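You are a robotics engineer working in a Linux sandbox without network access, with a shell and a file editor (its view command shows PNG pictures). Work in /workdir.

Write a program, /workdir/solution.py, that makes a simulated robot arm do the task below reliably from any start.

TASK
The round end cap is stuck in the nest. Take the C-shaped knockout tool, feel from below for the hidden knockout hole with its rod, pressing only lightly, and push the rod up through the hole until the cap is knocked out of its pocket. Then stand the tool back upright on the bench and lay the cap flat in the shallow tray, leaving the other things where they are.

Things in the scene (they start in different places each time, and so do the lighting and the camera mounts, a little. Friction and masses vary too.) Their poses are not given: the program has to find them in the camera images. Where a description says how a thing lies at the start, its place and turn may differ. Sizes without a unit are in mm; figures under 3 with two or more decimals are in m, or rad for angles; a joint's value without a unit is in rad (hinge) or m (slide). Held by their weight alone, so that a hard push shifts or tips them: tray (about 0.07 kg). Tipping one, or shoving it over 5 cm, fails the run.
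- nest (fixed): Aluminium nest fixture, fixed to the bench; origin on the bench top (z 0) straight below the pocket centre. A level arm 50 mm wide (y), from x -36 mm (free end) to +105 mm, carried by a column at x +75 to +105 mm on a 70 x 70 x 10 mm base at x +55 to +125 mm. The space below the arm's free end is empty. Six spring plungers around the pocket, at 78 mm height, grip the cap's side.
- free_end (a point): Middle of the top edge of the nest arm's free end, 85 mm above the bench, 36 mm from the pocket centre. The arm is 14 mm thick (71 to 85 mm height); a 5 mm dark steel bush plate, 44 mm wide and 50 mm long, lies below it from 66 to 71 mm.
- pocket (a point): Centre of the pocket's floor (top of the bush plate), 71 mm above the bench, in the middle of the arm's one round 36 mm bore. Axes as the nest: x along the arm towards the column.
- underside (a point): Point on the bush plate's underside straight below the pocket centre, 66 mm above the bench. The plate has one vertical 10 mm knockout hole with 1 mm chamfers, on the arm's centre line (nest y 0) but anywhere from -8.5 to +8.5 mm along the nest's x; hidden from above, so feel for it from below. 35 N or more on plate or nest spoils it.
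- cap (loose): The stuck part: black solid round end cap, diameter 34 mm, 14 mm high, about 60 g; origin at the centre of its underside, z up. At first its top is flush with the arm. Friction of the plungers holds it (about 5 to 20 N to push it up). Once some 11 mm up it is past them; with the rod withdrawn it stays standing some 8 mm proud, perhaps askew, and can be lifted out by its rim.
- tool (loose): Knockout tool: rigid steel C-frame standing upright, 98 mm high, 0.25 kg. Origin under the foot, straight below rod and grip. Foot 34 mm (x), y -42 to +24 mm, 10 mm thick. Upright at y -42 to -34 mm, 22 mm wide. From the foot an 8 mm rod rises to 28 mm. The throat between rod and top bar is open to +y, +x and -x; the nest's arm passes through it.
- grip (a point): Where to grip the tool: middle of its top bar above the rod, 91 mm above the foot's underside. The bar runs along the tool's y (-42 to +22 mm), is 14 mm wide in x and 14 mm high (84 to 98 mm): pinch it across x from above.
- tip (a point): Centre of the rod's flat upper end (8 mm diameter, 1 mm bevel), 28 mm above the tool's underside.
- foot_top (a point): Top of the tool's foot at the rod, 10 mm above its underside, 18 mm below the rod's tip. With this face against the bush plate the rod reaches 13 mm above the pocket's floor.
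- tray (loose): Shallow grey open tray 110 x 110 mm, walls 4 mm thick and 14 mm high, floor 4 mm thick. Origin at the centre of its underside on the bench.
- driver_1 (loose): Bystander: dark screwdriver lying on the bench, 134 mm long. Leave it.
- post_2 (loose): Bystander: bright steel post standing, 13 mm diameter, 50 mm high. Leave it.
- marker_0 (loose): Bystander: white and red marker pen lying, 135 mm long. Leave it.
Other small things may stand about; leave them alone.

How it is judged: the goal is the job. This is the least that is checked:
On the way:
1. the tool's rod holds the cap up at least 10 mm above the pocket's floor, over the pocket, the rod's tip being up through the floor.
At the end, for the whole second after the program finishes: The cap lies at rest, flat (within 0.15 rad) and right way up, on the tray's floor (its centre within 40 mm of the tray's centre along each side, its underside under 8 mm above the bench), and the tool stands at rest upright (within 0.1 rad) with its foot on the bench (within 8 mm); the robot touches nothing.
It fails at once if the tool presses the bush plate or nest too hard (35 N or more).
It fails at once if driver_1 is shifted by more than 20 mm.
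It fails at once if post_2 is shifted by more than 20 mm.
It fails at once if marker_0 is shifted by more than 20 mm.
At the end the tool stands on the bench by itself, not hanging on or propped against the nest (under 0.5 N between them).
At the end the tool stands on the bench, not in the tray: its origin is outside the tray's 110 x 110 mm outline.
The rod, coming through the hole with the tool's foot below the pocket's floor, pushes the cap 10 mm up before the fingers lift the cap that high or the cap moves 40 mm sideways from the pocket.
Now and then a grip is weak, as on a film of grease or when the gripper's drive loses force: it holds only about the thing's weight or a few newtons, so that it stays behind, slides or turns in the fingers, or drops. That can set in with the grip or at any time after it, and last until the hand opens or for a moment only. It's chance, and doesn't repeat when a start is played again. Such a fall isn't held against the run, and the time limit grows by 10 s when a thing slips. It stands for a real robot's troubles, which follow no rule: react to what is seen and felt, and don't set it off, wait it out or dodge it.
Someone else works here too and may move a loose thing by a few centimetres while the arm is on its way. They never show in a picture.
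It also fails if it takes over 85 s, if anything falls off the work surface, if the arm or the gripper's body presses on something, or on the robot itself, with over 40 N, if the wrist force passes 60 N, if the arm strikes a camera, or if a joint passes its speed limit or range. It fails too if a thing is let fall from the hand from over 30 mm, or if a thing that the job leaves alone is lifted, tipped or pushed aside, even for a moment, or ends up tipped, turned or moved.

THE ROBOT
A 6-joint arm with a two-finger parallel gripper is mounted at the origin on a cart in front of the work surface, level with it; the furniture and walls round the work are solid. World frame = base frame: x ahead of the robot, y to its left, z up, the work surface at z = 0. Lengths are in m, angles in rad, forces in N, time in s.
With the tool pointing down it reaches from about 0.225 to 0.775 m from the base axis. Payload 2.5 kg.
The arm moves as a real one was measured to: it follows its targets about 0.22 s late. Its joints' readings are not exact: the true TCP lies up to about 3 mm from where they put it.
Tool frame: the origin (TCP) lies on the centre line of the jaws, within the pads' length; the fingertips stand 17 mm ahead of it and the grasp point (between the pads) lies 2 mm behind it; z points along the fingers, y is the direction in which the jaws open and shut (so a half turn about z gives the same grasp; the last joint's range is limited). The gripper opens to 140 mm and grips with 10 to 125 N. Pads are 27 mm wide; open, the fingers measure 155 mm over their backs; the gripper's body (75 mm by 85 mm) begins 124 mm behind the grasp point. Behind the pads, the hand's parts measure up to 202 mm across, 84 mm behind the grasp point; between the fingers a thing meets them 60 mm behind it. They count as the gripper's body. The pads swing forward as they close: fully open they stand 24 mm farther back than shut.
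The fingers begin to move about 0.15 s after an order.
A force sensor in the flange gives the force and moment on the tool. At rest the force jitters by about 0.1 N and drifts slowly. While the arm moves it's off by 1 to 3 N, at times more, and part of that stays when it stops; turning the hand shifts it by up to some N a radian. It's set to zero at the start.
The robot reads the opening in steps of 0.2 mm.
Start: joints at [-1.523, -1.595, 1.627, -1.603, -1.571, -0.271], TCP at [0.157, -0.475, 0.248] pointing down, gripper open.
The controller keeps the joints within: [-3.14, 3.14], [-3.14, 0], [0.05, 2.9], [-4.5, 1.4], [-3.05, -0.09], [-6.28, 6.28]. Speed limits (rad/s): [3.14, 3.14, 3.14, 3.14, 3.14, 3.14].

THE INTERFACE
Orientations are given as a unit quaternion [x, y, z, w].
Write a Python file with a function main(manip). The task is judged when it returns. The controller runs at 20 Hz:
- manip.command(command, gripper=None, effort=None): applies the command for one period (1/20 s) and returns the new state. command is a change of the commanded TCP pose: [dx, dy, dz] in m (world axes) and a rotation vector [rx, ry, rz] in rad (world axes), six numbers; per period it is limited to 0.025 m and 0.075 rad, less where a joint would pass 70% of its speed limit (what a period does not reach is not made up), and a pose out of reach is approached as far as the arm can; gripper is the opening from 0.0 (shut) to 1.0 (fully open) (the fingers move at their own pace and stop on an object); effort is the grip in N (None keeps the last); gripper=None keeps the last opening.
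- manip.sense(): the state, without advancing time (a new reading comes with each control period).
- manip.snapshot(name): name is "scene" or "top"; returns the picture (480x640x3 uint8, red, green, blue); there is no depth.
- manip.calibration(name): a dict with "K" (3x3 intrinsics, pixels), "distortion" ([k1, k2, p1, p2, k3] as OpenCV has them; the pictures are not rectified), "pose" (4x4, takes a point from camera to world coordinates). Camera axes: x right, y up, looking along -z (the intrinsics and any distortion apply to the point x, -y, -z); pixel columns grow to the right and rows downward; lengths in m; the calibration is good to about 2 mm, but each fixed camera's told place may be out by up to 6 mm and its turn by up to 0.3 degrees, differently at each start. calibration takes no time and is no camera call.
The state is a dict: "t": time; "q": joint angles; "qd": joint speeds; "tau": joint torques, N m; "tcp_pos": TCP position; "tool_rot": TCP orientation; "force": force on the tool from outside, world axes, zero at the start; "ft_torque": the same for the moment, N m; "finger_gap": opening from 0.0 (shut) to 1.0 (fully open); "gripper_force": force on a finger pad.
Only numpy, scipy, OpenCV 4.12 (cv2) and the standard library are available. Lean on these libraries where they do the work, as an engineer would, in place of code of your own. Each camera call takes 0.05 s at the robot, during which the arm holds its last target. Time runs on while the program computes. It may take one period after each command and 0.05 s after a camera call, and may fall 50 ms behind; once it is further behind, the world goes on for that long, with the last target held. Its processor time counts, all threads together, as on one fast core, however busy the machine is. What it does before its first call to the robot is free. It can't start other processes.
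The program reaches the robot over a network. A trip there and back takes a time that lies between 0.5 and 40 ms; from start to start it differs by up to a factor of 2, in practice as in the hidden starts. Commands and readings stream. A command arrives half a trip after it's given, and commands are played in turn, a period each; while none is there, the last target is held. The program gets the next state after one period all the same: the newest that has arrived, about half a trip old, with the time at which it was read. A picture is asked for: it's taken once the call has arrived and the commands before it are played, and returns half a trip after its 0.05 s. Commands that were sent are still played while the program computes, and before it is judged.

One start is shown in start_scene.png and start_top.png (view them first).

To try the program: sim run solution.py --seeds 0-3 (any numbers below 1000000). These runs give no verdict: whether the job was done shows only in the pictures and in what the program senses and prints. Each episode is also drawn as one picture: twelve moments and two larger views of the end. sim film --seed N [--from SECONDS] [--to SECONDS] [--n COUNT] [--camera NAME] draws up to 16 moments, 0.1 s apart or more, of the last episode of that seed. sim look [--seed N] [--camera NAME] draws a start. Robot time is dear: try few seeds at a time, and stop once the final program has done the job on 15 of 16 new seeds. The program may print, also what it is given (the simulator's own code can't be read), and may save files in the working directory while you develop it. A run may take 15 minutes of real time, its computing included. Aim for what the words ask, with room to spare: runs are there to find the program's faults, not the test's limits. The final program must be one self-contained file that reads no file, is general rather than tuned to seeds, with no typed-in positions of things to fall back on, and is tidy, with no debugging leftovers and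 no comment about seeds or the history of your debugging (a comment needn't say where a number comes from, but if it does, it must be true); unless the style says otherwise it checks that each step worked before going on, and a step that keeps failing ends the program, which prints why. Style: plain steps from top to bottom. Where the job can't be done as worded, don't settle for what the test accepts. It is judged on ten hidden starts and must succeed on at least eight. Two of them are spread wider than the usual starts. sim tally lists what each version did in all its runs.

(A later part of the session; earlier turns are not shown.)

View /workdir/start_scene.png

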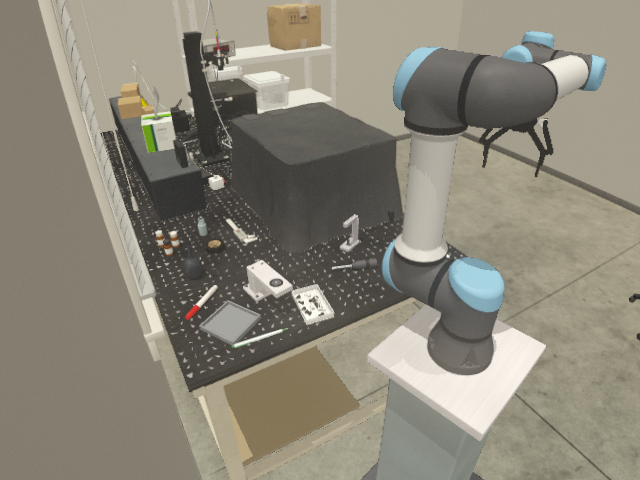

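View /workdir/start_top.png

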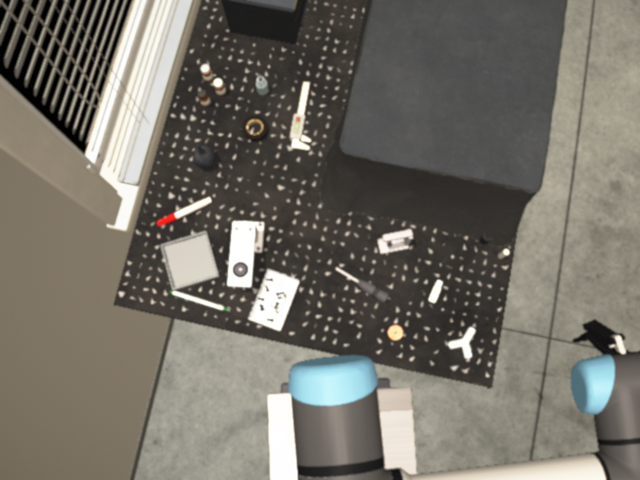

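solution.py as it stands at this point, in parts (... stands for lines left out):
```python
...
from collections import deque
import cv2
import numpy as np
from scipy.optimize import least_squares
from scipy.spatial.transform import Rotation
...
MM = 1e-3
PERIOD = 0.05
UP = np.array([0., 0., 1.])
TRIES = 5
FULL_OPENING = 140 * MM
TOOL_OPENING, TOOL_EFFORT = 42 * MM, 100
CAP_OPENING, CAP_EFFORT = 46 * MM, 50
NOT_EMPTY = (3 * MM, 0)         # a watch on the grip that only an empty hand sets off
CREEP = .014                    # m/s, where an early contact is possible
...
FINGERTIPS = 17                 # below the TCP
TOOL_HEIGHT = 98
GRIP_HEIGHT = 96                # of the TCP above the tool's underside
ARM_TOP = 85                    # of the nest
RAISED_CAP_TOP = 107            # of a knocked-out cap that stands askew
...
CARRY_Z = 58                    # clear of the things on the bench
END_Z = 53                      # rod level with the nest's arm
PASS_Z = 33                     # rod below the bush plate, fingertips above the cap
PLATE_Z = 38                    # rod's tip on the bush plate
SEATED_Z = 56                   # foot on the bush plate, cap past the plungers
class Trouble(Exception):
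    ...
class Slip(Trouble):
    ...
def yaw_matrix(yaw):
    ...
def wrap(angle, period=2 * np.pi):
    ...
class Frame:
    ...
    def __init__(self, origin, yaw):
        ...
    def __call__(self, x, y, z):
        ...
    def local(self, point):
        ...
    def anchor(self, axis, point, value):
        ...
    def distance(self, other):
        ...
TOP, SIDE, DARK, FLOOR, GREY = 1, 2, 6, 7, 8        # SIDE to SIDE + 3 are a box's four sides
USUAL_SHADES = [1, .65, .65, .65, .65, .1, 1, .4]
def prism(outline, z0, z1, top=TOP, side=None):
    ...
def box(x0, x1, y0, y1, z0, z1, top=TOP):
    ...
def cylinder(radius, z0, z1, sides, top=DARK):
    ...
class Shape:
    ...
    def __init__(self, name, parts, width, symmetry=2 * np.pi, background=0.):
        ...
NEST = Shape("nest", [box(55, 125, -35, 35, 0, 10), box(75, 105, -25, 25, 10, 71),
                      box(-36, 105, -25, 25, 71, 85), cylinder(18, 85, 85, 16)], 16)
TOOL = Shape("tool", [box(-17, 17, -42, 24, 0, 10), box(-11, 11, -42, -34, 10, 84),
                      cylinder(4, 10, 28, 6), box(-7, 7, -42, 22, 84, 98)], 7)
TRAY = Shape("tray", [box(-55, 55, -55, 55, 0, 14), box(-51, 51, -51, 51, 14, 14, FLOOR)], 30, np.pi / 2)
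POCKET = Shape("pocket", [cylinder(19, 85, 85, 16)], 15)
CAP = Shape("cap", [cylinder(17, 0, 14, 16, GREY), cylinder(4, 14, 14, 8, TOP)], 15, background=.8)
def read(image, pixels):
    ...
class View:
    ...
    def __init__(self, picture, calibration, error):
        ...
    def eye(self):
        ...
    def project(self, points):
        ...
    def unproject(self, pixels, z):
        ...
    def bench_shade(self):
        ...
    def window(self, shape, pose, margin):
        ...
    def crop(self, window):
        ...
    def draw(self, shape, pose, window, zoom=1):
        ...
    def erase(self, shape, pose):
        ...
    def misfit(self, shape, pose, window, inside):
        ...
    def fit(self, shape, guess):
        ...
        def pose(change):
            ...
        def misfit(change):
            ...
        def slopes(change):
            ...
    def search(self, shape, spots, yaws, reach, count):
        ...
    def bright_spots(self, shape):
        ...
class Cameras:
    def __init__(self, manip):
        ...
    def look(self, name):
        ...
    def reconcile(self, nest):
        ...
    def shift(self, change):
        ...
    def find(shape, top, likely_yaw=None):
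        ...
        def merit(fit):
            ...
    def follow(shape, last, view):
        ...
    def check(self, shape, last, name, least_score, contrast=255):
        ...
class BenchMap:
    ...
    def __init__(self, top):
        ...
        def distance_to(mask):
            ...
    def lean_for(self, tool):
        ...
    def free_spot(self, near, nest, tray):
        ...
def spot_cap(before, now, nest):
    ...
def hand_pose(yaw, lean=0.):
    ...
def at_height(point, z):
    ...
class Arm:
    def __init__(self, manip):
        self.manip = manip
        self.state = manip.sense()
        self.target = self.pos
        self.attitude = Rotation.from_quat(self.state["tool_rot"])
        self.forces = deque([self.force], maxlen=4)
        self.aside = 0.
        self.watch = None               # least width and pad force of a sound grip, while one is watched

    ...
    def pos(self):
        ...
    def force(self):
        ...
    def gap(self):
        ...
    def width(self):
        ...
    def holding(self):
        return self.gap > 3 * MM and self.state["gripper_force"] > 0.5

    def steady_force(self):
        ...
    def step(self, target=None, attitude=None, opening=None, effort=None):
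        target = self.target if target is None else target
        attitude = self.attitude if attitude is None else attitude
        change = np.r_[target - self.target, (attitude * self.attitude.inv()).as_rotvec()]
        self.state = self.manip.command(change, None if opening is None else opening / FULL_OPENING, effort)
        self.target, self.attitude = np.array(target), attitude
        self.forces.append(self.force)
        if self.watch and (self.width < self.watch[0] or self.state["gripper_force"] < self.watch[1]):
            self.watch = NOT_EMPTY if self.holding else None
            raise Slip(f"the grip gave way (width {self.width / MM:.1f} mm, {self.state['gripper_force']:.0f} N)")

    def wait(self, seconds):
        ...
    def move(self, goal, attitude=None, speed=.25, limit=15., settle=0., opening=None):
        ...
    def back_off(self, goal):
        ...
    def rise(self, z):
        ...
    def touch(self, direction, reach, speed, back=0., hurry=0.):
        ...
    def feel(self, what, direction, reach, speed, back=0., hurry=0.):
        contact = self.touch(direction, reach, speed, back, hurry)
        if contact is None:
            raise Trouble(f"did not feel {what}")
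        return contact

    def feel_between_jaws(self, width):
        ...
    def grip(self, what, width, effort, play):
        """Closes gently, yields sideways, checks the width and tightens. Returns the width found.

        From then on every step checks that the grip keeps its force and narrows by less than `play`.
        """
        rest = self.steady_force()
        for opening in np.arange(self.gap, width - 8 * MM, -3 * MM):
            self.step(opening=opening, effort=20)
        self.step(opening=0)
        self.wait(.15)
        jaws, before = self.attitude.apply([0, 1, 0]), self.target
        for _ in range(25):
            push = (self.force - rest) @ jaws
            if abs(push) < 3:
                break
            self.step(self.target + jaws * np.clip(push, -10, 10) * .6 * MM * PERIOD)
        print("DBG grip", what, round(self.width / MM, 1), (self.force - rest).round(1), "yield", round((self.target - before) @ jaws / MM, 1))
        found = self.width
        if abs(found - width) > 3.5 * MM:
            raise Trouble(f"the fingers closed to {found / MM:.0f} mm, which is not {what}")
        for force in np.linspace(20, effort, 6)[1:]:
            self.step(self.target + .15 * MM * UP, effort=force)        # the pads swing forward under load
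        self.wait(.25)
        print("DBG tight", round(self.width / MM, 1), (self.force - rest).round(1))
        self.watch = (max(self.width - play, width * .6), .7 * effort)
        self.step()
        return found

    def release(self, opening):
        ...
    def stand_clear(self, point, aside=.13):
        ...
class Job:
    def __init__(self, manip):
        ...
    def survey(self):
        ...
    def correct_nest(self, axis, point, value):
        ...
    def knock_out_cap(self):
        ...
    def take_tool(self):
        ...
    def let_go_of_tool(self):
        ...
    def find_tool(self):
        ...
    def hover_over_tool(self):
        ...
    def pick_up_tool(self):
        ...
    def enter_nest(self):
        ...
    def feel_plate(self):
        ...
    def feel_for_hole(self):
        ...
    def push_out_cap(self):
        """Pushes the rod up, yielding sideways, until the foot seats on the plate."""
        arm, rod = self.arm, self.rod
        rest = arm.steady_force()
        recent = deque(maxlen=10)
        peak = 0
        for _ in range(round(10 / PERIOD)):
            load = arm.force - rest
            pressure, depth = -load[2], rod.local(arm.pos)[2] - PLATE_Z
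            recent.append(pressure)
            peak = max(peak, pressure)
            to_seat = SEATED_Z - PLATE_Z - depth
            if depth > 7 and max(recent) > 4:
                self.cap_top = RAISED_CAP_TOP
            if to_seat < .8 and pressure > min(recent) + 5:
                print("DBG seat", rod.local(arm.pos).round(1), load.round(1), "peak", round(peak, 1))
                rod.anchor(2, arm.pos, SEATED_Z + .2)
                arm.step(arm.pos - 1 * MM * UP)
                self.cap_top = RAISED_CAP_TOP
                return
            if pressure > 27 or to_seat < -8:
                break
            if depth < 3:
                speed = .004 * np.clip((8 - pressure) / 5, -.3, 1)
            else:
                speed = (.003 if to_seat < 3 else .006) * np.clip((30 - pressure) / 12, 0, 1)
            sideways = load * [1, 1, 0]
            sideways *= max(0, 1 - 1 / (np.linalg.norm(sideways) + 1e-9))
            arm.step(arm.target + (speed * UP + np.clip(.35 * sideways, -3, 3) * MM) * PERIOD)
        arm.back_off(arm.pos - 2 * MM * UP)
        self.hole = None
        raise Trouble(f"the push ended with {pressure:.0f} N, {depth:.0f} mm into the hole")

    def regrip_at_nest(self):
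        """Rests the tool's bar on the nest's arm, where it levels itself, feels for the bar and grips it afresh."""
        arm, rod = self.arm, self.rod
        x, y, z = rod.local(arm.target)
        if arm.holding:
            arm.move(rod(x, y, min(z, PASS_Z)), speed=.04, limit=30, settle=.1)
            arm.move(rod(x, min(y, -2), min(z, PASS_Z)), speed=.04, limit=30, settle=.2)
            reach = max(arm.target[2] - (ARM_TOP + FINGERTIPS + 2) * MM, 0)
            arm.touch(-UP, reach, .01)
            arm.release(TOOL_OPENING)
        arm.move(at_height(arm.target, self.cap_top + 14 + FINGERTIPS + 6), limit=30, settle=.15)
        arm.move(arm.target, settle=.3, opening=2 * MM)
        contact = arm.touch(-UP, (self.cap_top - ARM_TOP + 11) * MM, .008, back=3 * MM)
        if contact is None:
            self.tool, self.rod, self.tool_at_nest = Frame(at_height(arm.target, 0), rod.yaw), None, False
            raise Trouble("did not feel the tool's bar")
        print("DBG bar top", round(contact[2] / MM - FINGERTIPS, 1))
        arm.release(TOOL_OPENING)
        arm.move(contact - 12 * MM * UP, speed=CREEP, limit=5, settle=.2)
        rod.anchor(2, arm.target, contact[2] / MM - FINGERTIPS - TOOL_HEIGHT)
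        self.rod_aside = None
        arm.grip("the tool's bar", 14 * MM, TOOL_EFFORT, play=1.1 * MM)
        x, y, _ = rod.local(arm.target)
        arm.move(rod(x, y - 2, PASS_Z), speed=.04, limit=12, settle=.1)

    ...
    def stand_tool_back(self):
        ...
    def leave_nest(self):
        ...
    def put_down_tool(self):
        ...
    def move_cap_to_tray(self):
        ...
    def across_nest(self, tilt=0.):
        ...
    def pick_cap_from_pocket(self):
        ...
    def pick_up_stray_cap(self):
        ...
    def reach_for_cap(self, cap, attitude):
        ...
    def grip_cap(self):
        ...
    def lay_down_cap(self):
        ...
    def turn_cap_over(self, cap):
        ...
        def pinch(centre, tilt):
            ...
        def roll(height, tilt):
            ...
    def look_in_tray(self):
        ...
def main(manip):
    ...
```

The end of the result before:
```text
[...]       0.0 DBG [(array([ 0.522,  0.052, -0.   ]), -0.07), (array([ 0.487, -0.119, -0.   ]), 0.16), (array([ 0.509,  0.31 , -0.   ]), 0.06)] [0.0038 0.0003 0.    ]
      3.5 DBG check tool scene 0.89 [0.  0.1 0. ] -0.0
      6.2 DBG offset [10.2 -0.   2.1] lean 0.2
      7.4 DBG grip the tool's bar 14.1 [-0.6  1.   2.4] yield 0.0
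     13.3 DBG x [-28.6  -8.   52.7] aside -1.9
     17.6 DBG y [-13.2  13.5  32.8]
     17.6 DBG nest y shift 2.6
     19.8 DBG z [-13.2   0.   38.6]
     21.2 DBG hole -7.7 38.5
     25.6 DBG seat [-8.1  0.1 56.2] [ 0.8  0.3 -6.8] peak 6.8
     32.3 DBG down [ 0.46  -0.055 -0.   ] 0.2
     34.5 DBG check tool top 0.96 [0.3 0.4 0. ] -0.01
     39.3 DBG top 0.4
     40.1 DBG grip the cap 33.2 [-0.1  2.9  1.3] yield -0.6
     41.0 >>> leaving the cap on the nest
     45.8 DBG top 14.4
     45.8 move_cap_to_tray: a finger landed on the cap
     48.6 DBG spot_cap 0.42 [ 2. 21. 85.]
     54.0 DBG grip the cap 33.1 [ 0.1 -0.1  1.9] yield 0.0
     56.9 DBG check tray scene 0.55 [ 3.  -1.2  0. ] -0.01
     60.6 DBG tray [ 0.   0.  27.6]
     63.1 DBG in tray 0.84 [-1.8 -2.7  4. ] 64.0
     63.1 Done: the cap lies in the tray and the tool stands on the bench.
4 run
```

```bash
cd /workdir; python3 - <<'E'
import re
s=open('solution.py').read()
def rep(a,b,n=1):
    global s
    assert s.count(a)>=1,a
    s=s.replace(a,b)
def between(a,b,new):
    global s
    i=s.index(a); j=s.index(b,i); s=s[:i]+new+s[j:]
rep('''return self.gap > 3 * MM and self.state["gripper_force"] > 0.5''','''return self.shut and self.gap > NOT_EMPTY[0]''')
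rep("        self.aside = 0.\n","        self.shut = False               # the fingers' last order\n        self.aside = 0.                 # see touch()\n")
rep('''        self.forces.append(self.force)
''','''        self.shut = self.shut if opening is None else opening == 0
        self.forces.append(self.force)
''')
between("        arm.move(at_height(arm.target, self.cap_top + 14","        if contact is None:\n            self.tool, self.rod",'''        highest = self.cap_top + 14 + FINGERTIPS
        arm.rise(highest + 6)
        arm.move(arm.target, settle=.4, opening=2 * MM)
        contact = arm.touch(-UP, arm.target[2] - (TOOL_HEIGHT + FINGERTIPS - 4) * MM, .008, back=3 * MM,
                            hurry=max(arm.target[2] - (highest + 6) * MM, 0))
''')
rep("                arm.step(arm.pos - 1 * MM * UP)\n                self.cap_top = RAISED_CAP_TOP\n","                self.cap_top = RAISED_CAP_TOP\n                arm.back_off(arm.pos - .2 * MM * UP)\n")
open('dbg.py','w').write(s)
s=''.join(l for l in s.splitlines(True) if '"DBG' not in l)
rep("        peak = 0\n",""); rep("            peak = max(peak, pressure)\n","")
rep("jaws, before = self.attitude.apply([0, 1, 0]), self.target","jaws = self.attitude.apply([0, 1, 0])")
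open('solution.py','w').write(s)
E
sed -n '1,70p;225,900p' solution.py; awk 'length>120' solution.py
```

```text
"""Knock the end cap out of the nest with the C-shaped tool, stand the tool back, lay the cap in the tray.

The cameras place things to about a centimetre, by matching drawn shapes with the pictures.
The rest is done by touch: the rod feels the nest arm's free end, the tool's upright feels the
arm's side, and the rod then slides along the bush plate until it meets the hole.
"""
from collections import deque

import cv2
import numpy as np
from scipy.optimize import least_squares
from scipy.spatial.transform import Rotation

cv2.setNumThreads(1)

MM = 1e-3
PERIOD = 0.05
UP = np.array([0., 0., 1.])
TRIES = 5

FULL_OPENING = 140 * MM
TOOL_OPENING, TOOL_EFFORT = 42 * MM, 100
CAP_OPENING, CAP_EFFORT = 46 * MM, 50
NOT_EMPTY = (3 * MM, 0)         # a watch on the grip that only an empty hand sets off
CREEP = .014                    # m/s, where an early contact is possible

# Heights in mm.
FINGERTIPS = 17                 # below the TCP
TOOL_HEIGHT = 98
GRIP_HEIGHT = 96                # of the TCP above the tool's underside
ARM_TOP = 85                    # of the nest
RAISED_CAP_TOP = 107            # of a knocked-out cap that stands askew

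# Heights of the tool's underside above the bench, in mm.
CARRY_Z = 58                    # clear of the things on the bench
END_Z = 53                      # rod level with the nest's arm
PASS_Z = 33                     # rod below the bush plate, fingertips above the cap
PLATE_Z = 38                    # rod's tip on the bush plate
SEATED_Z = 56                   # foot on the bush plate, cap past the plungers


class Trouble(Exception):
    """A step did not work."""


class Slip(Trouble):
    """The grip has gone weak, or the thing has slid in it."""


def yaw_matrix(yaw):
    c, s = np.cos(yaw), np.sin(yaw)
    return np.array([[c, -s, 0], [s, c, 0], [0, 0, 1]])


def wrap(angle, period=2 * np.pi):
    return (angle + period / 2) % period - period / 2


class Frame:
    """A level frame. Calling it turns local millimetres into world metres."""

    def __init__(self, origin, yaw):
        self.origin, self.yaw = np.array(origin, float), wrap(yaw)
        self.rot = yaw_matrix(yaw)
        self.x, self.y = self.rot[:, 0], self.rot[:, 1]

    def __call__(self, x, y, z):
        return self.origin + self.rot @ np.array([x, y, z]) * MM

    def local(self, point):
                pose = Frame(spot - offset, yaw)
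                inner, outer = self.window(shape, pose, 5), self.window(shape, pose, 5 + reach)
                template = cv2.GaussianBlur(shape.shades[self.draw(shape, pose, inner)], (3, 3), .8)
                _, score, _, at = cv2.minMaxLoc(cv2.matchTemplate(self.crop(outer), template, cv2.TM_CCOEFF_NORMED))
                pixel = self.project(pose.origin + offset) + at + outer[0] - inner[0]
                matches.append((score, Frame(self.unproject(pixel, spot[2])[0] - offset, yaw)))
        best = []
        for _, pose in sorted(matches, key=lambda match: -match[0]):
            if all(pose.distance(p) > .03 or abs(wrap(pose.yaw - p.yaw, shape.symmetry)) > 1 for p in best):
                best.append(pose)
            if len(best) == count:
                break
        return best

    def bright_spots(self, shape):
        """Middles of the bright patches within the robot's reach that are about as wide as the shape."""
        depth = cv2.distanceTransform((self.grey > self.bench_shade() + 40).astype(np.uint8), cv2.DIST_L2, 3)
        depth = cv2.GaussianBlur(depth, (0, 0), shape.width / 3)
        peaks = depth == cv2.dilate(depth, np.ones((15, 15)))
        peaks &= (depth > shape.width / 4) & (depth < 2 * shape.width)
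        spots = self.unproject(np.argwhere(peaks)[:, ::-1], shape.centre[2]) if peaks.any() else []
        return [spot for spot in spots if spot[0] > .2 and .25 < np.hypot(*spot[:2]) < .78]


class Cameras:
    def __init__(self, manip):
        self.manip = manip
        self.error = {"top": np.zeros(3), "scene": np.zeros(3)}

    def look(self, name):
        return View(self.manip.snapshot(name), self.manip.calibration(name), self.error[name])

    def reconcile(self, nest):
        """Both cameras are out by some mm: takes the mean of their views of the nest as the truth."""
        score, other = self.follow(NEST, nest, self.look("scene"))
        if score < .5 or other.distance(nest) > .03:
            return nest
        half = (other.origin - nest.origin) / 2
        self.error["top"] -= half
        self.error["scene"] += half
        return Frame(nest.origin + half, nest.yaw + wrap(other.yaw - nest.yaw) / 2)

    def shift(self, change):
        """From now on everything is seen `change` farther on, in the pictures already taken as well."""
        for error in self.error.values():
            error -= change

    @staticmethod
    def find(shape, top, likely_yaw=None):
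        """Searches the whole top picture. `likely_yaw` settles a near tie between a pose and its half turn."""
        def merit(fit):
            return fit[0] + (0 if likely_yaw is None else .02 * np.cos(fit[1].yaw - likely_yaw))

        guesses = top.search(shape, top.bright_spots(shape), np.arange(0, shape.symmetry - .1, np.pi / 12), 16, 3)
        score, pose = max((top.fit(shape, guess) for guess in guesses), key=merit, default=(0, None))
        if score < .6:
            raise Trouble(f"the {shape.name} is not to be seen standing on the bench")
        return pose

    @staticmethod
    def follow(shape, last, view):
        """Searches within a few cm of the last known pose. Returns the score and the pose."""
        spot = last.origin + last.rot @ shape.centre
        guesses = view.search(shape, [spot], last.yaw + np.arange(-3, 4) * .2, 28, 1)
        return max((view.fit(shape, guess) for guess in [last] + guesses), key=lambda fit: fit[0])

    def check(self, shape, last, name, least_score, contrast=255):
        """The thing's present pose as one camera sees it; None if it is hidden, gone or fallen over.

        A low `contrast` evens out the hand's shadow on the thing.
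        """
        view = self.look(name)
        view.grey = np.minimum(view.grey, view.bench_shade() + contrast)
        score, pose = self.follow(shape, last, view)
        return pose if score > least_score else None


class BenchMap:
    """Room on the bench. The bare bench is dark with small light marks; furniture is wide and has none."""

    def __init__(self, top):
        self.top = top
        grey = top.grey.astype(np.uint8)
        centre = top.project([.45, 0, 0])
        pixel = np.linalg.norm(np.diff(top.unproject([centre[0], centre[0] + [1, 0]], 0), axis=0))

        def distance_to(mask):
            return cv2.distanceTransform((~mask).astype(np.uint8), cv2.DIST_L2, 5) * pixel

        smooth = cv2.medianBlur(grey, 9).astype(int)
        around = cv2.medianBlur(grey, 51).astype(int)
        _, labels, stats, _ = cv2.connectedComponentsWithStats((grey > around + 45).astype(np.uint8))
        small = stats[:, 2:4].max(axis=1) * pixel < 25 * MM
        marks = small[labels] & (around < top.bench_shade() + 35)
        self.to_things = distance_to((abs(smooth - around) > 14) | ((labels > 0) & ~small[labels]))
        self.to_furniture = np.maximum(distance_to(distance_to(marks) > .05) - .04, 0)

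    def lean_for(self, tool):
        """The hand's lean about the tool's bar, towards the base, that keeps its knuckles off the furniture."""
        cramped = read(self.to_furniture, self.top.project(tool.origin))[0] < .045
        return .2 * np.sign(tool.x @ tool.origin) if cramped else 0

    def free_spot(self, near, nest, tray):
        """A roomy place for the tool close to `near`, on the side of the nest that its upright faces."""
        spots = np.array([nest(x, y, 0) for x in range(-250, 100, 8) for y in range(-450, -112, 8)])
        radius = np.hypot(spots[:, 0], spots[:, 1])
        spots = spots[(radius > .33) & (radius < .65) & (np.linalg.norm(spots - tray.origin, axis=1) > .16)]
        feet = self.top.project(spots + nest.rot @ (TOOL.centre * [1, 1, 0]))
        room = np.minimum(read(self.to_things, feet), read(self.to_furniture, feet) - .015)
        best = np.argmax(np.minimum(room, .06) - .05 * np.linalg.norm((spots - near)[:, :2], axis=1))
        if room[best] < .035:
            raise Trouble("there is no room on the bench for the tool")
        return Frame(spots[best], nest.yaw)


def spot_cap(before, now, nest):
    """Where a stray cap lies, on the nest's arm or on the bench: a new dark patch of its size in both cameras."""
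    places = [(x, y, ARM_TOP) for x in range(-36, 105, 2) for y in range(-25, 26, 2)]
    places += [(x, y, 0) for x in range(-200, 200, 2) for y in range(-70, 400, 2)]
    places = np.array(places) * MM @ nest.rot.T + nest.origin
    scores = 0
    for old, new in zip(before, now):
        evidence = np.where(new.grey > 150, -1, np.where(abs(new.grey - old.grey) > 12, 1, -.2))
        window = new.window(POCKET, nest, 2)
        (u0, v0), (u1, v1) = window
        evidence[v0:v1, u0:u1][new.draw(POCKET, nest, window) > 0] = 0
        patch = (new.draw(CAP, nest, new.window(CAP, nest, 1)) > 0).astype(float)
        scores += read(cv2.filter2D(evidence, -1, patch / patch.sum()), new.project(places + CAP.centre)) / len(now)
    return places[np.argmax(scores)] if scores.max() > .25 else None


# ------------------------------------------------------------------ moving and feeling

def hand_pose(yaw, lean=0.):
    """Fingers down, jaws along `yaw`; a positive lean tips the wrist back, against that direction."""
    return Rotation.from_euler("ZY", [yaw, -lean]) * Rotation.from_euler("ZX", [-np.pi / 2, np.pi])


def at_height(point, z):
    return np.array([point[0], point[1], z * MM])


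class Arm:
    def __init__(self, manip):
        self.manip = manip
        self.state = manip.sense()
        self.target = self.pos
        self.attitude = Rotation.from_quat(self.state["tool_rot"])
        self.forces = deque([self.force], maxlen=4)
        self.shut = False               # the fingers' last order
        self.aside = 0.                 # see touch()
        self.watch = None               # least width and pad force of a sound grip, while one is watched

    @property
    def pos(self):
        return np.array(self.state["tcp_pos"])

    @property
    def force(self):
        return np.array(self.state["force"])

    @property
    def gap(self):
        return self.state["finger_gap"] * FULL_OPENING

    @property
    def width(self):
        """The gap with the fingers' bending allowed for; it shrinks as a thing slides towards their tips."""
        return self.gap + self.state["gripper_force"] * .05 * MM

    @property
    def holding(self):
        return self.shut and self.gap > NOT_EMPTY[0]

    def steady_force(self):
        return np.mean(self.forces, axis=0)

    def step(self, target=None, attitude=None, opening=None, effort=None):
        target = self.target if target is None else target
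        attitude = self.attitude if attitude is None else attitude
        change = np.r_[target - self.target, (attitude * self.attitude.inv()).as_rotvec()]
        self.state = self.manip.command(change, None if opening is None else opening / FULL_OPENING, effort)
        self.target, self.attitude = np.array(target), attitude
        self.shut = self.shut if opening is None else opening == 0
        self.forces.append(self.force)
        if self.watch and (self.width < self.watch[0] or self.state["gripper_force"] < self.watch[1]):
            self.watch = NOT_EMPTY if self.holding else None
            raise Slip(f"the grip gave way (width {self.width / MM:.1f} mm, {self.state['gripper_force']:.0f} N)")

    def wait(self, seconds):
        for _ in range(round(seconds / PERIOD)):
            self.step()

    def move(self, goal, attitude=None, speed=.25, limit=15., settle=0., opening=None):
        """A straight move, then `settle` seconds of rest. Backs off and raises if the force changes by `limit`."""
        start, first = self.target, self.attitude
        turn = np.zeros(3) if attitude is None else (attitude * first.inv()).as_rotvec()
        length, angle = np.linalg.norm(goal - start), np.linalg.norm(turn)
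        cruise = max(length / speed, np.sqrt(length), angle / 1.2, PERIOD)
        ramp = max(length / cruise, angle / cruise / 4, PERIOD)
        pace = np.convolve(np.ones(int(np.ceil(cruise / PERIOD))), np.ones(int(np.ceil(ramp / PERIOD))))
        rest = self.steady_force()
        for share in np.r_[np.cumsum(pace) / pace.sum(), np.ones(round(settle / PERIOD))]:
            self.step(start + (goal - start) * share, Rotation.from_rotvec(turn * share) * first, opening)
            push = self.force - rest
            if np.linalg.norm(push) > limit:
                self.back_off(self.pos + 4 * MM * push / np.linalg.norm(push))
                raise Trouble(f"met {np.linalg.norm(push):.0f} N on the way, at {self.pos.round(3)}")

    def back_off(self, goal):
        for _ in range(8):
            way = goal - self.target
            self.step(self.target + way * min(1, .02 / (np.linalg.norm(way) + 1e-9)))

    def rise(self, z):
        self.move(at_height(self.target, max(z, self.target[2] / MM)), limit=30)

    def touch(self, direction, reach, speed, back=0., hurry=0.):
        """Feels along `direction`, over the first `hurry` of the way at creeping speed, then stands `back`.

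        Returns the TCP position at the contact, or None if nothing is felt within `reach`. After a level
        touch, `self.aside` is how far to the left of the hand's axis the contact was.
        """
        rest, start = self.steady_force(), self.target
        for travel in np.r_[np.arange(0, hurry, CREEP * PERIOD), np.arange(hurry, reach, speed * PERIOD), [reach] * 6]:
            self.step(start + direction * travel)
            pressure = (rest - self.force) @ direction
            if pressure > 2.5:
                break
        else:
            return None
        give = (.04 if direction[2] else .11) * MM          # of hand and tool, per newton
        contact = self.pos - direction * pressure * give
        readings = []
        for i in range(7):
            readings.append((-self.force @ direction, self.state["ft_torque"][2]))
            self.step(contact - direction * max(back, speed * .25 if i < 2 else 0))
        self.aside = np.polyfit(*np.transpose(readings), 1)[0]
        return contact

    def feel(self, what, direction, reach, speed, back=0., hurry=0.):
        contact = self.touch(direction, reach, speed, back, hurry)
        if contact is None:
            raise Trouble(f"did not feel {what}")
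        return contact

    def feel_between_jaws(self, width):
        """Closes until one finger meets a thing of this width. Returns its offset from the jaws' middle."""
        jaws, fingers = self.attitude.apply([0, 1, 0]), self.attitude.apply(UP)
        moments = [self.state["ft_torque"]]
        for opening in np.r_[np.arange(self.gap, width, -2 * MM), [width] * 2]:
< truncated lines 322-428 >
...not arm.holding
            if fresh:
                self.regrip_at_nest()
            if not over_flat_arm:
                self.leave_nest()
            if fresh:
                return
        self.let_go_of_tool()
        self.pick_up_tool()

    def let_go_of_tool(self):
        arm = self.arm
        if self.rod is not None and arm.holding:
            self.put_down_tool()
        elif self.rod is not None:
            self.tool, self.rod = Frame(at_height(arm.pos, 0), self.tool.yaw), None
        elif arm.gap < TOOL_OPENING - 5 * MM:
            arm.release(TOOL_OPENING)

    def find_tool(self):
        self.arm.stand_clear(self.tool.origin)
        seen = self.cameras.check(TOOL, self.tool, "top", .65)
        if seen is None:
            self.arm.stand_clear(self.tool.origin, aside=.3)
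            top = self.cameras.look("top")
            top.erase(NEST, self.nest)
            seen = self.cameras.find(TOOL, top, self.tool.yaw)
        self.tool = seen

    def hover_over_tool(self):
        """Returns the TCP position for gripping the bar, the hand's lean, and whether the nest is in the way."""
        tool = self.tool
        x, y, _ = self.nest.local(tool.origin)
        by_nest = x > -75 and abs(y) < 50
        lean = 0 if by_nest else self.bench.lean_for(tool)
        bar = tool(0, 0, ARM_TOP + FINGERTIPS + 3 if by_nest else GRIP_HEIGHT)
        attitude = hand_pose(tool.yaw, lean)
        self.arm.rise(140)
        self.arm.move(bar - 48 * MM * attitude.apply(UP), attitude, speed=.35, settle=.3, opening=TOOL_OPENING)
        return bar, lean, by_nest

    def pick_up_tool(self):
        """Grips the bar and lifts the tool, after a last look in case it has been moved."""
        arm = self.arm
        for look in range(TRIES):
            if look or self.tool_disturbed:
                self.find_tool()
            bar, lean, by_nest = self.hover_over_tool()
            expected = Frame(self.tool.origin + self.scene_offset, self.tool.yaw)
            seen = self.cameras.check(TOOL, expected, "scene", .62)
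            if seen is None and (look or self.tool_disturbed):
                break
            if seen and seen.distance(expected) < 6 * MM and abs(wrap(seen.yaw - expected.yaw)) < .15:
                break
        self.tool_disturbed = True
        tool, height, along_hand = self.tool, bar[2] / MM, -arm.attitude.apply(UP)
        arm.move(bar + 24 * MM * along_hand, limit=8, settle=.1)
        arm.move(bar + 12 * MM * along_hand, speed=CREEP, limit=4)
        arm.move(bar, speed=2 * CREEP, limit=5, settle=.3)
        for attempt in range(1, TRIES + 1):
            # A bar pinched off centre tips the tool and wedges askew, so the hand centres on it first.
            offset = arm.feel_between_jaws((14 + 14 * abs(lean)) * MM)
            bar = bar + tool.x * (offset @ tool.x)
            # Leaning jaws rock the tool on to an edge of its foot; the hand follows the bar there.
            edge = at_height(bar, 0) - tool.x * 17 * MM * np.sign(lean)
            rocked = edge + Rotation.from_rotvec(-lean * tool.y).apply(bar - edge)
            arm.move(rocked, speed=.04, settle=.15)
            try:
                if arm.grip("the tool's bar", 14 * MM, TOOL_EFFORT, play=1.1 * MM) > 14.8 * MM:
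                    raise Slip("the bar has wedged askew")
                arm.move(arm.target + 12 * MM * UP, speed=.04, limit=30, settle=.1)
                break
            except Slip as slip:
                print(f"pick_up_tool: {slip}")
                if not arm.holding or attempt == TRIES:
                    raise
                arm.touch(-UP, max(arm.target[2] - rocked[2], 0), CREEP)
                arm.release(TOOL_OPENING)
                arm.move(bar, speed=.04, settle=.4)
        self.rod = Frame(self.nest(0, 0, height), self.nest.yaw)
        if by_nest:
            self.tool_at_nest = True
            self.leave_nest()
        else:
            arm.move(tool(-200 * lean, 0, height + CARRY_Z), hand_pose(tool.yaw))

    def enter_nest(self):
        """Feels the arm's free end with the rod, then slips the tool's throat over the arm."""
        arm, nest, rod = self.arm, self.nest, self.rod
        x, y, _ = rod.local(arm.target)
        self.tool.yaw = nest.yaw
        if x > -60:
            arm.move(rod(-66, np.clip(y, -150, -70), CARRY_Z), hand_pose(nest.yaw))
        arm.move(rod(-66, -8, CARRY_Z), hand_pose(nest.yaw))
        self.tool_at_nest = True
        arm.move(rod(-56, -8, END_Z), settle=.3)
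        contact = arm.touch(nest.x, 33 * MM, .012, back=5 * MM)
        if contact is None or abs(arm.aside) > 16 * MM:
            arm.move(rod(-56, -8, END_Z), speed=.05)
            raise Trouble("the rod did not meet the nest's free end squarely")
        self.rod_aside = arm.aside
        rod.anchor(0, contact, -40)
        self.correct_nest(0, contact, -40)
        arm.move(rod(-45, -8, PASS_Z), limit=8, settle=.15)

    def feel_plate(self):
        """Finds the arm's centre line with the upright, then the plate's height with the rod, short of the hole."""
        arm, rod = self.arm, self.rod
        start = -13 if self.hole is None else self.hole - 6
        arm.move(rod(start, rod.local(arm.target)[1], PASS_Z), speed=.03, limit=5, settle=.2)
        contact = arm.feel("the side of the nest's arm", rod.y, 35 * MM, .011, back=9 * MM)
        rod.anchor(1, contact, 9)
        if self.rod_aside is not None:
            self.correct_nest(1, contact + rod.y * self.rod_aside, 9)
        arm.move(rod(start, 0, PASS_Z + 1), limit=20, settle=.2)
        contact = arm.feel("the bush plate", UP, 12 * MM, .004, back=.6 * MM)
        rod.anchor(2, contact, PLATE_Z)

    def feel_for_hole(self):
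        """Slides the rod along the plate, pressing lightly, until it loses contact at the hole's chamfer."""
        arm, rod = self.arm, self.rod
        arm.wait(.15)
        rest = arm.steady_force()
        arm.move(arm.target + 1.3 * MM * UP, limit=30, settle=.2)
        self.hole, pressing = None, False
        for _ in range(round(8 / PERIOD)):
            pressure = (rest - arm.force)[2]
            x, _, z = rod.local(arm.pos)
            if pressing and pressure < 1.5:
                self.hole = x + 2.5
                arm.move(rod(self.hole, 0, PLATE_Z), limit=30, settle=.3)
                return
            if x > 9 or z > PLATE_Z + 3:
                break
            pressing = pressing or pressure > 3
            rise = np.clip(.12 * (5 - pressure), -2, 2) * MM
            arm.step(arm.target + (rod.x * .005 * pressing + UP * rise) * PERIOD)
        raise Trouble("did not feel the knockout hole")

    def push_out_cap(self):
        """Pushes the rod up, yielding sideways, until the foot seats on the plate."""
        arm, rod = self.arm, self.rod
        rest = arm.steady_force()
        recent = deque(maxlen=10)
        for _ in range(round(10 / PERIOD)):
            load = arm.force - rest
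            pressure, depth = -load[2], rod.local(arm.pos)[2] - PLATE_Z
            recent.append(pressure)
            to_seat = SEATED_Z - PLATE_Z - depth
            if depth > 7 and max(recent) > 4:
                self.cap_top = RAISED_CAP_TOP
            if to_seat < .8 and pressure > min(recent) + 5:
                rod.anchor(2, arm.pos, SEATED_Z + .2)
                self.cap_top = RAISED_CAP_TOP
                arm.back_off(arm.pos - .2 * MM * UP)
                return
            if pressure > 27 or to_seat < -8:
                break
            if depth < 3:
                speed = .004 * np.clip((8 - pressure) / 5, -.3, 1)
            else:
                speed = (.003 if to_seat < 3 else .006) * np.clip((30 - pressure) / 12, 0, 1)
            sideways = load * [1, 1, 0]
            sideways *= max(0, 1 - 1 / (np.linalg.norm(sideways) + 1e-9))
            arm.step(arm.target + (speed * UP + np.clip(.35 * sideways, -3, 3) * MM) * PERIOD)
        arm.back_off(arm.pos - 2 * MM * UP)
        self.hole = None
        raise Trouble(f"the push ended with {pressure:.0f} N, {depth:.0f} mm into the hole")

    def regrip_at_nest(self):
        """Rests the tool's bar on the nest's arm, where it levels itself, feels for the bar and grips it afresh."""
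        arm, rod = self.arm, self.rod
        x, y, z = rod.local(arm.target)
        if arm.holding:
            arm.move(rod(x, y, min(z, PASS_Z)), speed=.04, limit=30, settle=.1)
            arm.move(rod(x, min(y, -2), min(z, PASS_Z)), speed=.04, limit=30, settle=.2)
            reach = max(arm.target[2] - (ARM_TOP + FINGERTIPS + 2) * MM, 0)
            arm.touch(-UP, reach, .01)
            arm.release(TOOL_OPENING)
        highest = self.cap_top + 14 + FINGERTIPS
        arm.rise(highest + 6)
        arm.move(arm.target, settle=.4, opening=2 * MM)
        contact = arm.touch(-UP, arm.target[2] - (TOOL_HEIGHT + FINGERTIPS - 4) * MM, .008, back=3 * MM,
                            hurry=max(arm.target[2] - (highest + 6) * MM, 0))
        if contact is None:
            self.tool, self.rod, self.tool_at_nest = Frame(at_height(arm.target, 0), rod.yaw), None, False
            raise Trouble("did not feel the tool's bar")
        arm.release(TOOL_OPENING)
        arm.move(contact - 12 * MM * UP, speed=CREEP, limit=5, settle=.2)
        rod.anchor(2, arm.target, contact[2] / MM - FINGERTIPS - TOOL_HEIGHT)
        self.rod_aside = None
        arm.grip("the tool's bar", 14 * MM, TOOL_EFFORT, play=1.1 * MM)
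        x, y, _ = rod.local(arm.target)
        arm.move(rod(x, y - 2, PASS_Z), speed=.04, limit=12, settle=.1)

    # ---- 3. stand the tool back

    def stand_tool_back(self):
        arm = self.arm
        if self.tool_at_nest and not arm.holding:
            self.regrip_at_nest()
        if self.tool_at_nest:
            self.leave_nest()
        self.let_go_of_tool()
        self.find_tool()
        if self.nest.local(self.tool.origin)[1] > -75:
            self.pick_up_tool()
            raise Trouble("the tool stood too close to the nest")

    def leave_nest(self):
        arm, rod = self.arm, self.rod
        x, y, _ = rod.local(arm.target)
        if x > -44:
            arm.move(rod(x, y, PASS_Z), speed=.04, limit=25, settle=.25)
            arm.move(rod(-48, y - 3, PASS_Z), speed=.035, limit=6, settle=.1)
        arm.move(rod(min(x, -66), y - 3, CARRY_Z), limit=12)
        self.tool_at_nest = False

    def put_down_tool(self):
        """Carries the tool to the nearest roomy spot, lowers it until the bench is felt, and lets go."""
        arm, rod = self.arm, self.rod
        spot = self.bench.free_spot(arm.target, self.nest, self.tray)
        x, y, _ = rod.local(arm.target)
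        spot_x, spot_y, _ = self.nest.local(spot.origin)
        grip = rod.origin[2] / MM
        if y > -60 and spot_x > -66:
            arm.move(rod(min(x, -66), -70, CARRY_Z))
        arm.move(spot(0, 0, grip + CARRY_Z), hand_pose(spot.yaw), settle=.1)
        arm.move(spot(0, 0, grip + 22), limit=8, settle=.2)
        self.tool = spot
        contact = arm.touch(-UP, 28 * MM, .006, hurry=18 * MM)
        arm.release(TOOL_OPENING)
        self.rod = None

    # ---- 4. lay the cap in the tray

    def move_cap_to_tray(self):
        arm = self.arm
        if arm.holding:
            self.lay_down_cap()
        elif self.cap_in_pocket:
            self.tray = self.cameras.check(TRAY, self.tray, "top", .75) or self.tray
            self.pick_cap_from_pocket()
            self.lay_down_cap()
        cap, face_up = self.look_in_tray() if self.cap_carried else (None, False)
        if cap is None:
            self.pick_up_stray_cap()
            self.lay_down_cap()
            cap, face_up = self.look_in_tray()
        if cap is not None and not face_up:
            self.turn_cap_over(cap)
            cap, face_up = self.look_in_tray()
        if cap is None or not face_up:
            raise Trouble("the cap is not to be seen lying face up in the tray")

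    def across_nest(self, tilt=0.):
        """Jaws across the nest's arm; a positive tilt tips the wrist towards the arm's free end."""
        return Rotation.from_rotvec(-tilt * self.nest.y) * hand_pose(self.nest.yaw + np.pi / 2)

    def pick_cap_from_pocket(self):
        """Feels the nest's top with the open fingertips and grips the cap's rim just above it.

        A cap pushed up off its centre stands tilted along the nest's arm, so the jaws close across the arm.
        """
        arm, nest = self.arm, self.nest
        self.cap_in_pocket = False
        arm.rise(135)
        arm.move(nest(0, 0, 135), self.across_nest(), opening=CAP_OPENING)
        arm.move(nest(0, 0, ARM_TOP + FINGERTIPS + 18), limit=8, settle=.2)
        contact = arm.feel("the nest's top", -UP, 26 * MM, .005, back=2 * MM, hurry=14 * MM)
        if contact[2] > (ARM_TOP + FINGERTIPS + 5) * MM:
            raise Trouble("a finger landed on the cap")
        try:
            self.grip_cap()
        except Slip:
            self.cap_in_pocket = True
            raise

    def pick_up_stray_cap(self):
        """Looks for the cap with the arm where it was for the first pictures, and picks it up."""
        arm = self.arm
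        arm.rise(190)
        arm.move(*self.home, speed=.4, settle=.3)
        cap = spot_cap(self.first_views, (self.cameras.look("top"), self.cameras.look("scene")), self.nest)
        if cap is None:
            self.cap_in_pocket = True
            raise Trouble("the cap is not to be seen, unless it is in the pocket")
        self.reach_for_cap(cap, self.across_nest())
        self.grip_cap()

    def reach_for_cap(self, cap, attitude):
        """Straddles a cap that lies flat with its underside's middle at `cap`."""
        arm = self.arm
        arm.move(at_height(cap, 160), attitude, speed=.4, opening=CAP_OPENING + 10 * MM)
        arm.move(cap + (FINGERTIPS + 22) * MM * UP, limit=8, settle=.2)
        arm.move(cap + (FINGERTIPS + 6) * MM * UP, speed=.01, limit=4, settle=.2)

    def grip_cap(self):
        """Grips and lifts a little; a grip that fails so low is simply undone."""
        arm = self.arm
        start = arm.target
        try:
            arm.grip("the cap", 34 * MM, CAP_EFFORT, play=6 * MM)
            arm.move(arm.target + 10 * MM * UP, speed=.03, limit=35)
        except Trouble:
            if arm.holding:
                arm.watch = None
                arm.touch(-UP, max(arm.target[2] - start[2], 0), CREEP)
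            arm.release(CAP_OPENING)
            raise

    def lay_down_cap(self):
        """The tray is the nearest safe place for the cap, so only an empty hand stops the carry."""
        arm, tray = self.arm, self.tray
        arm.watch, self.cap_carried = NOT_EMPTY, True
        arm.rise(ARM_TOP + FINGERTIPS + 25)
        arm.move(at_height(tray.origin, arm.target[2] / MM), self.across_nest())
        arm.move(tray(0, 0, FINGERTIPS + 40), limit=12, settle=.2)
        seen = self.cameras.check(TRAY, tray, "scene", .42, contrast=45)
```

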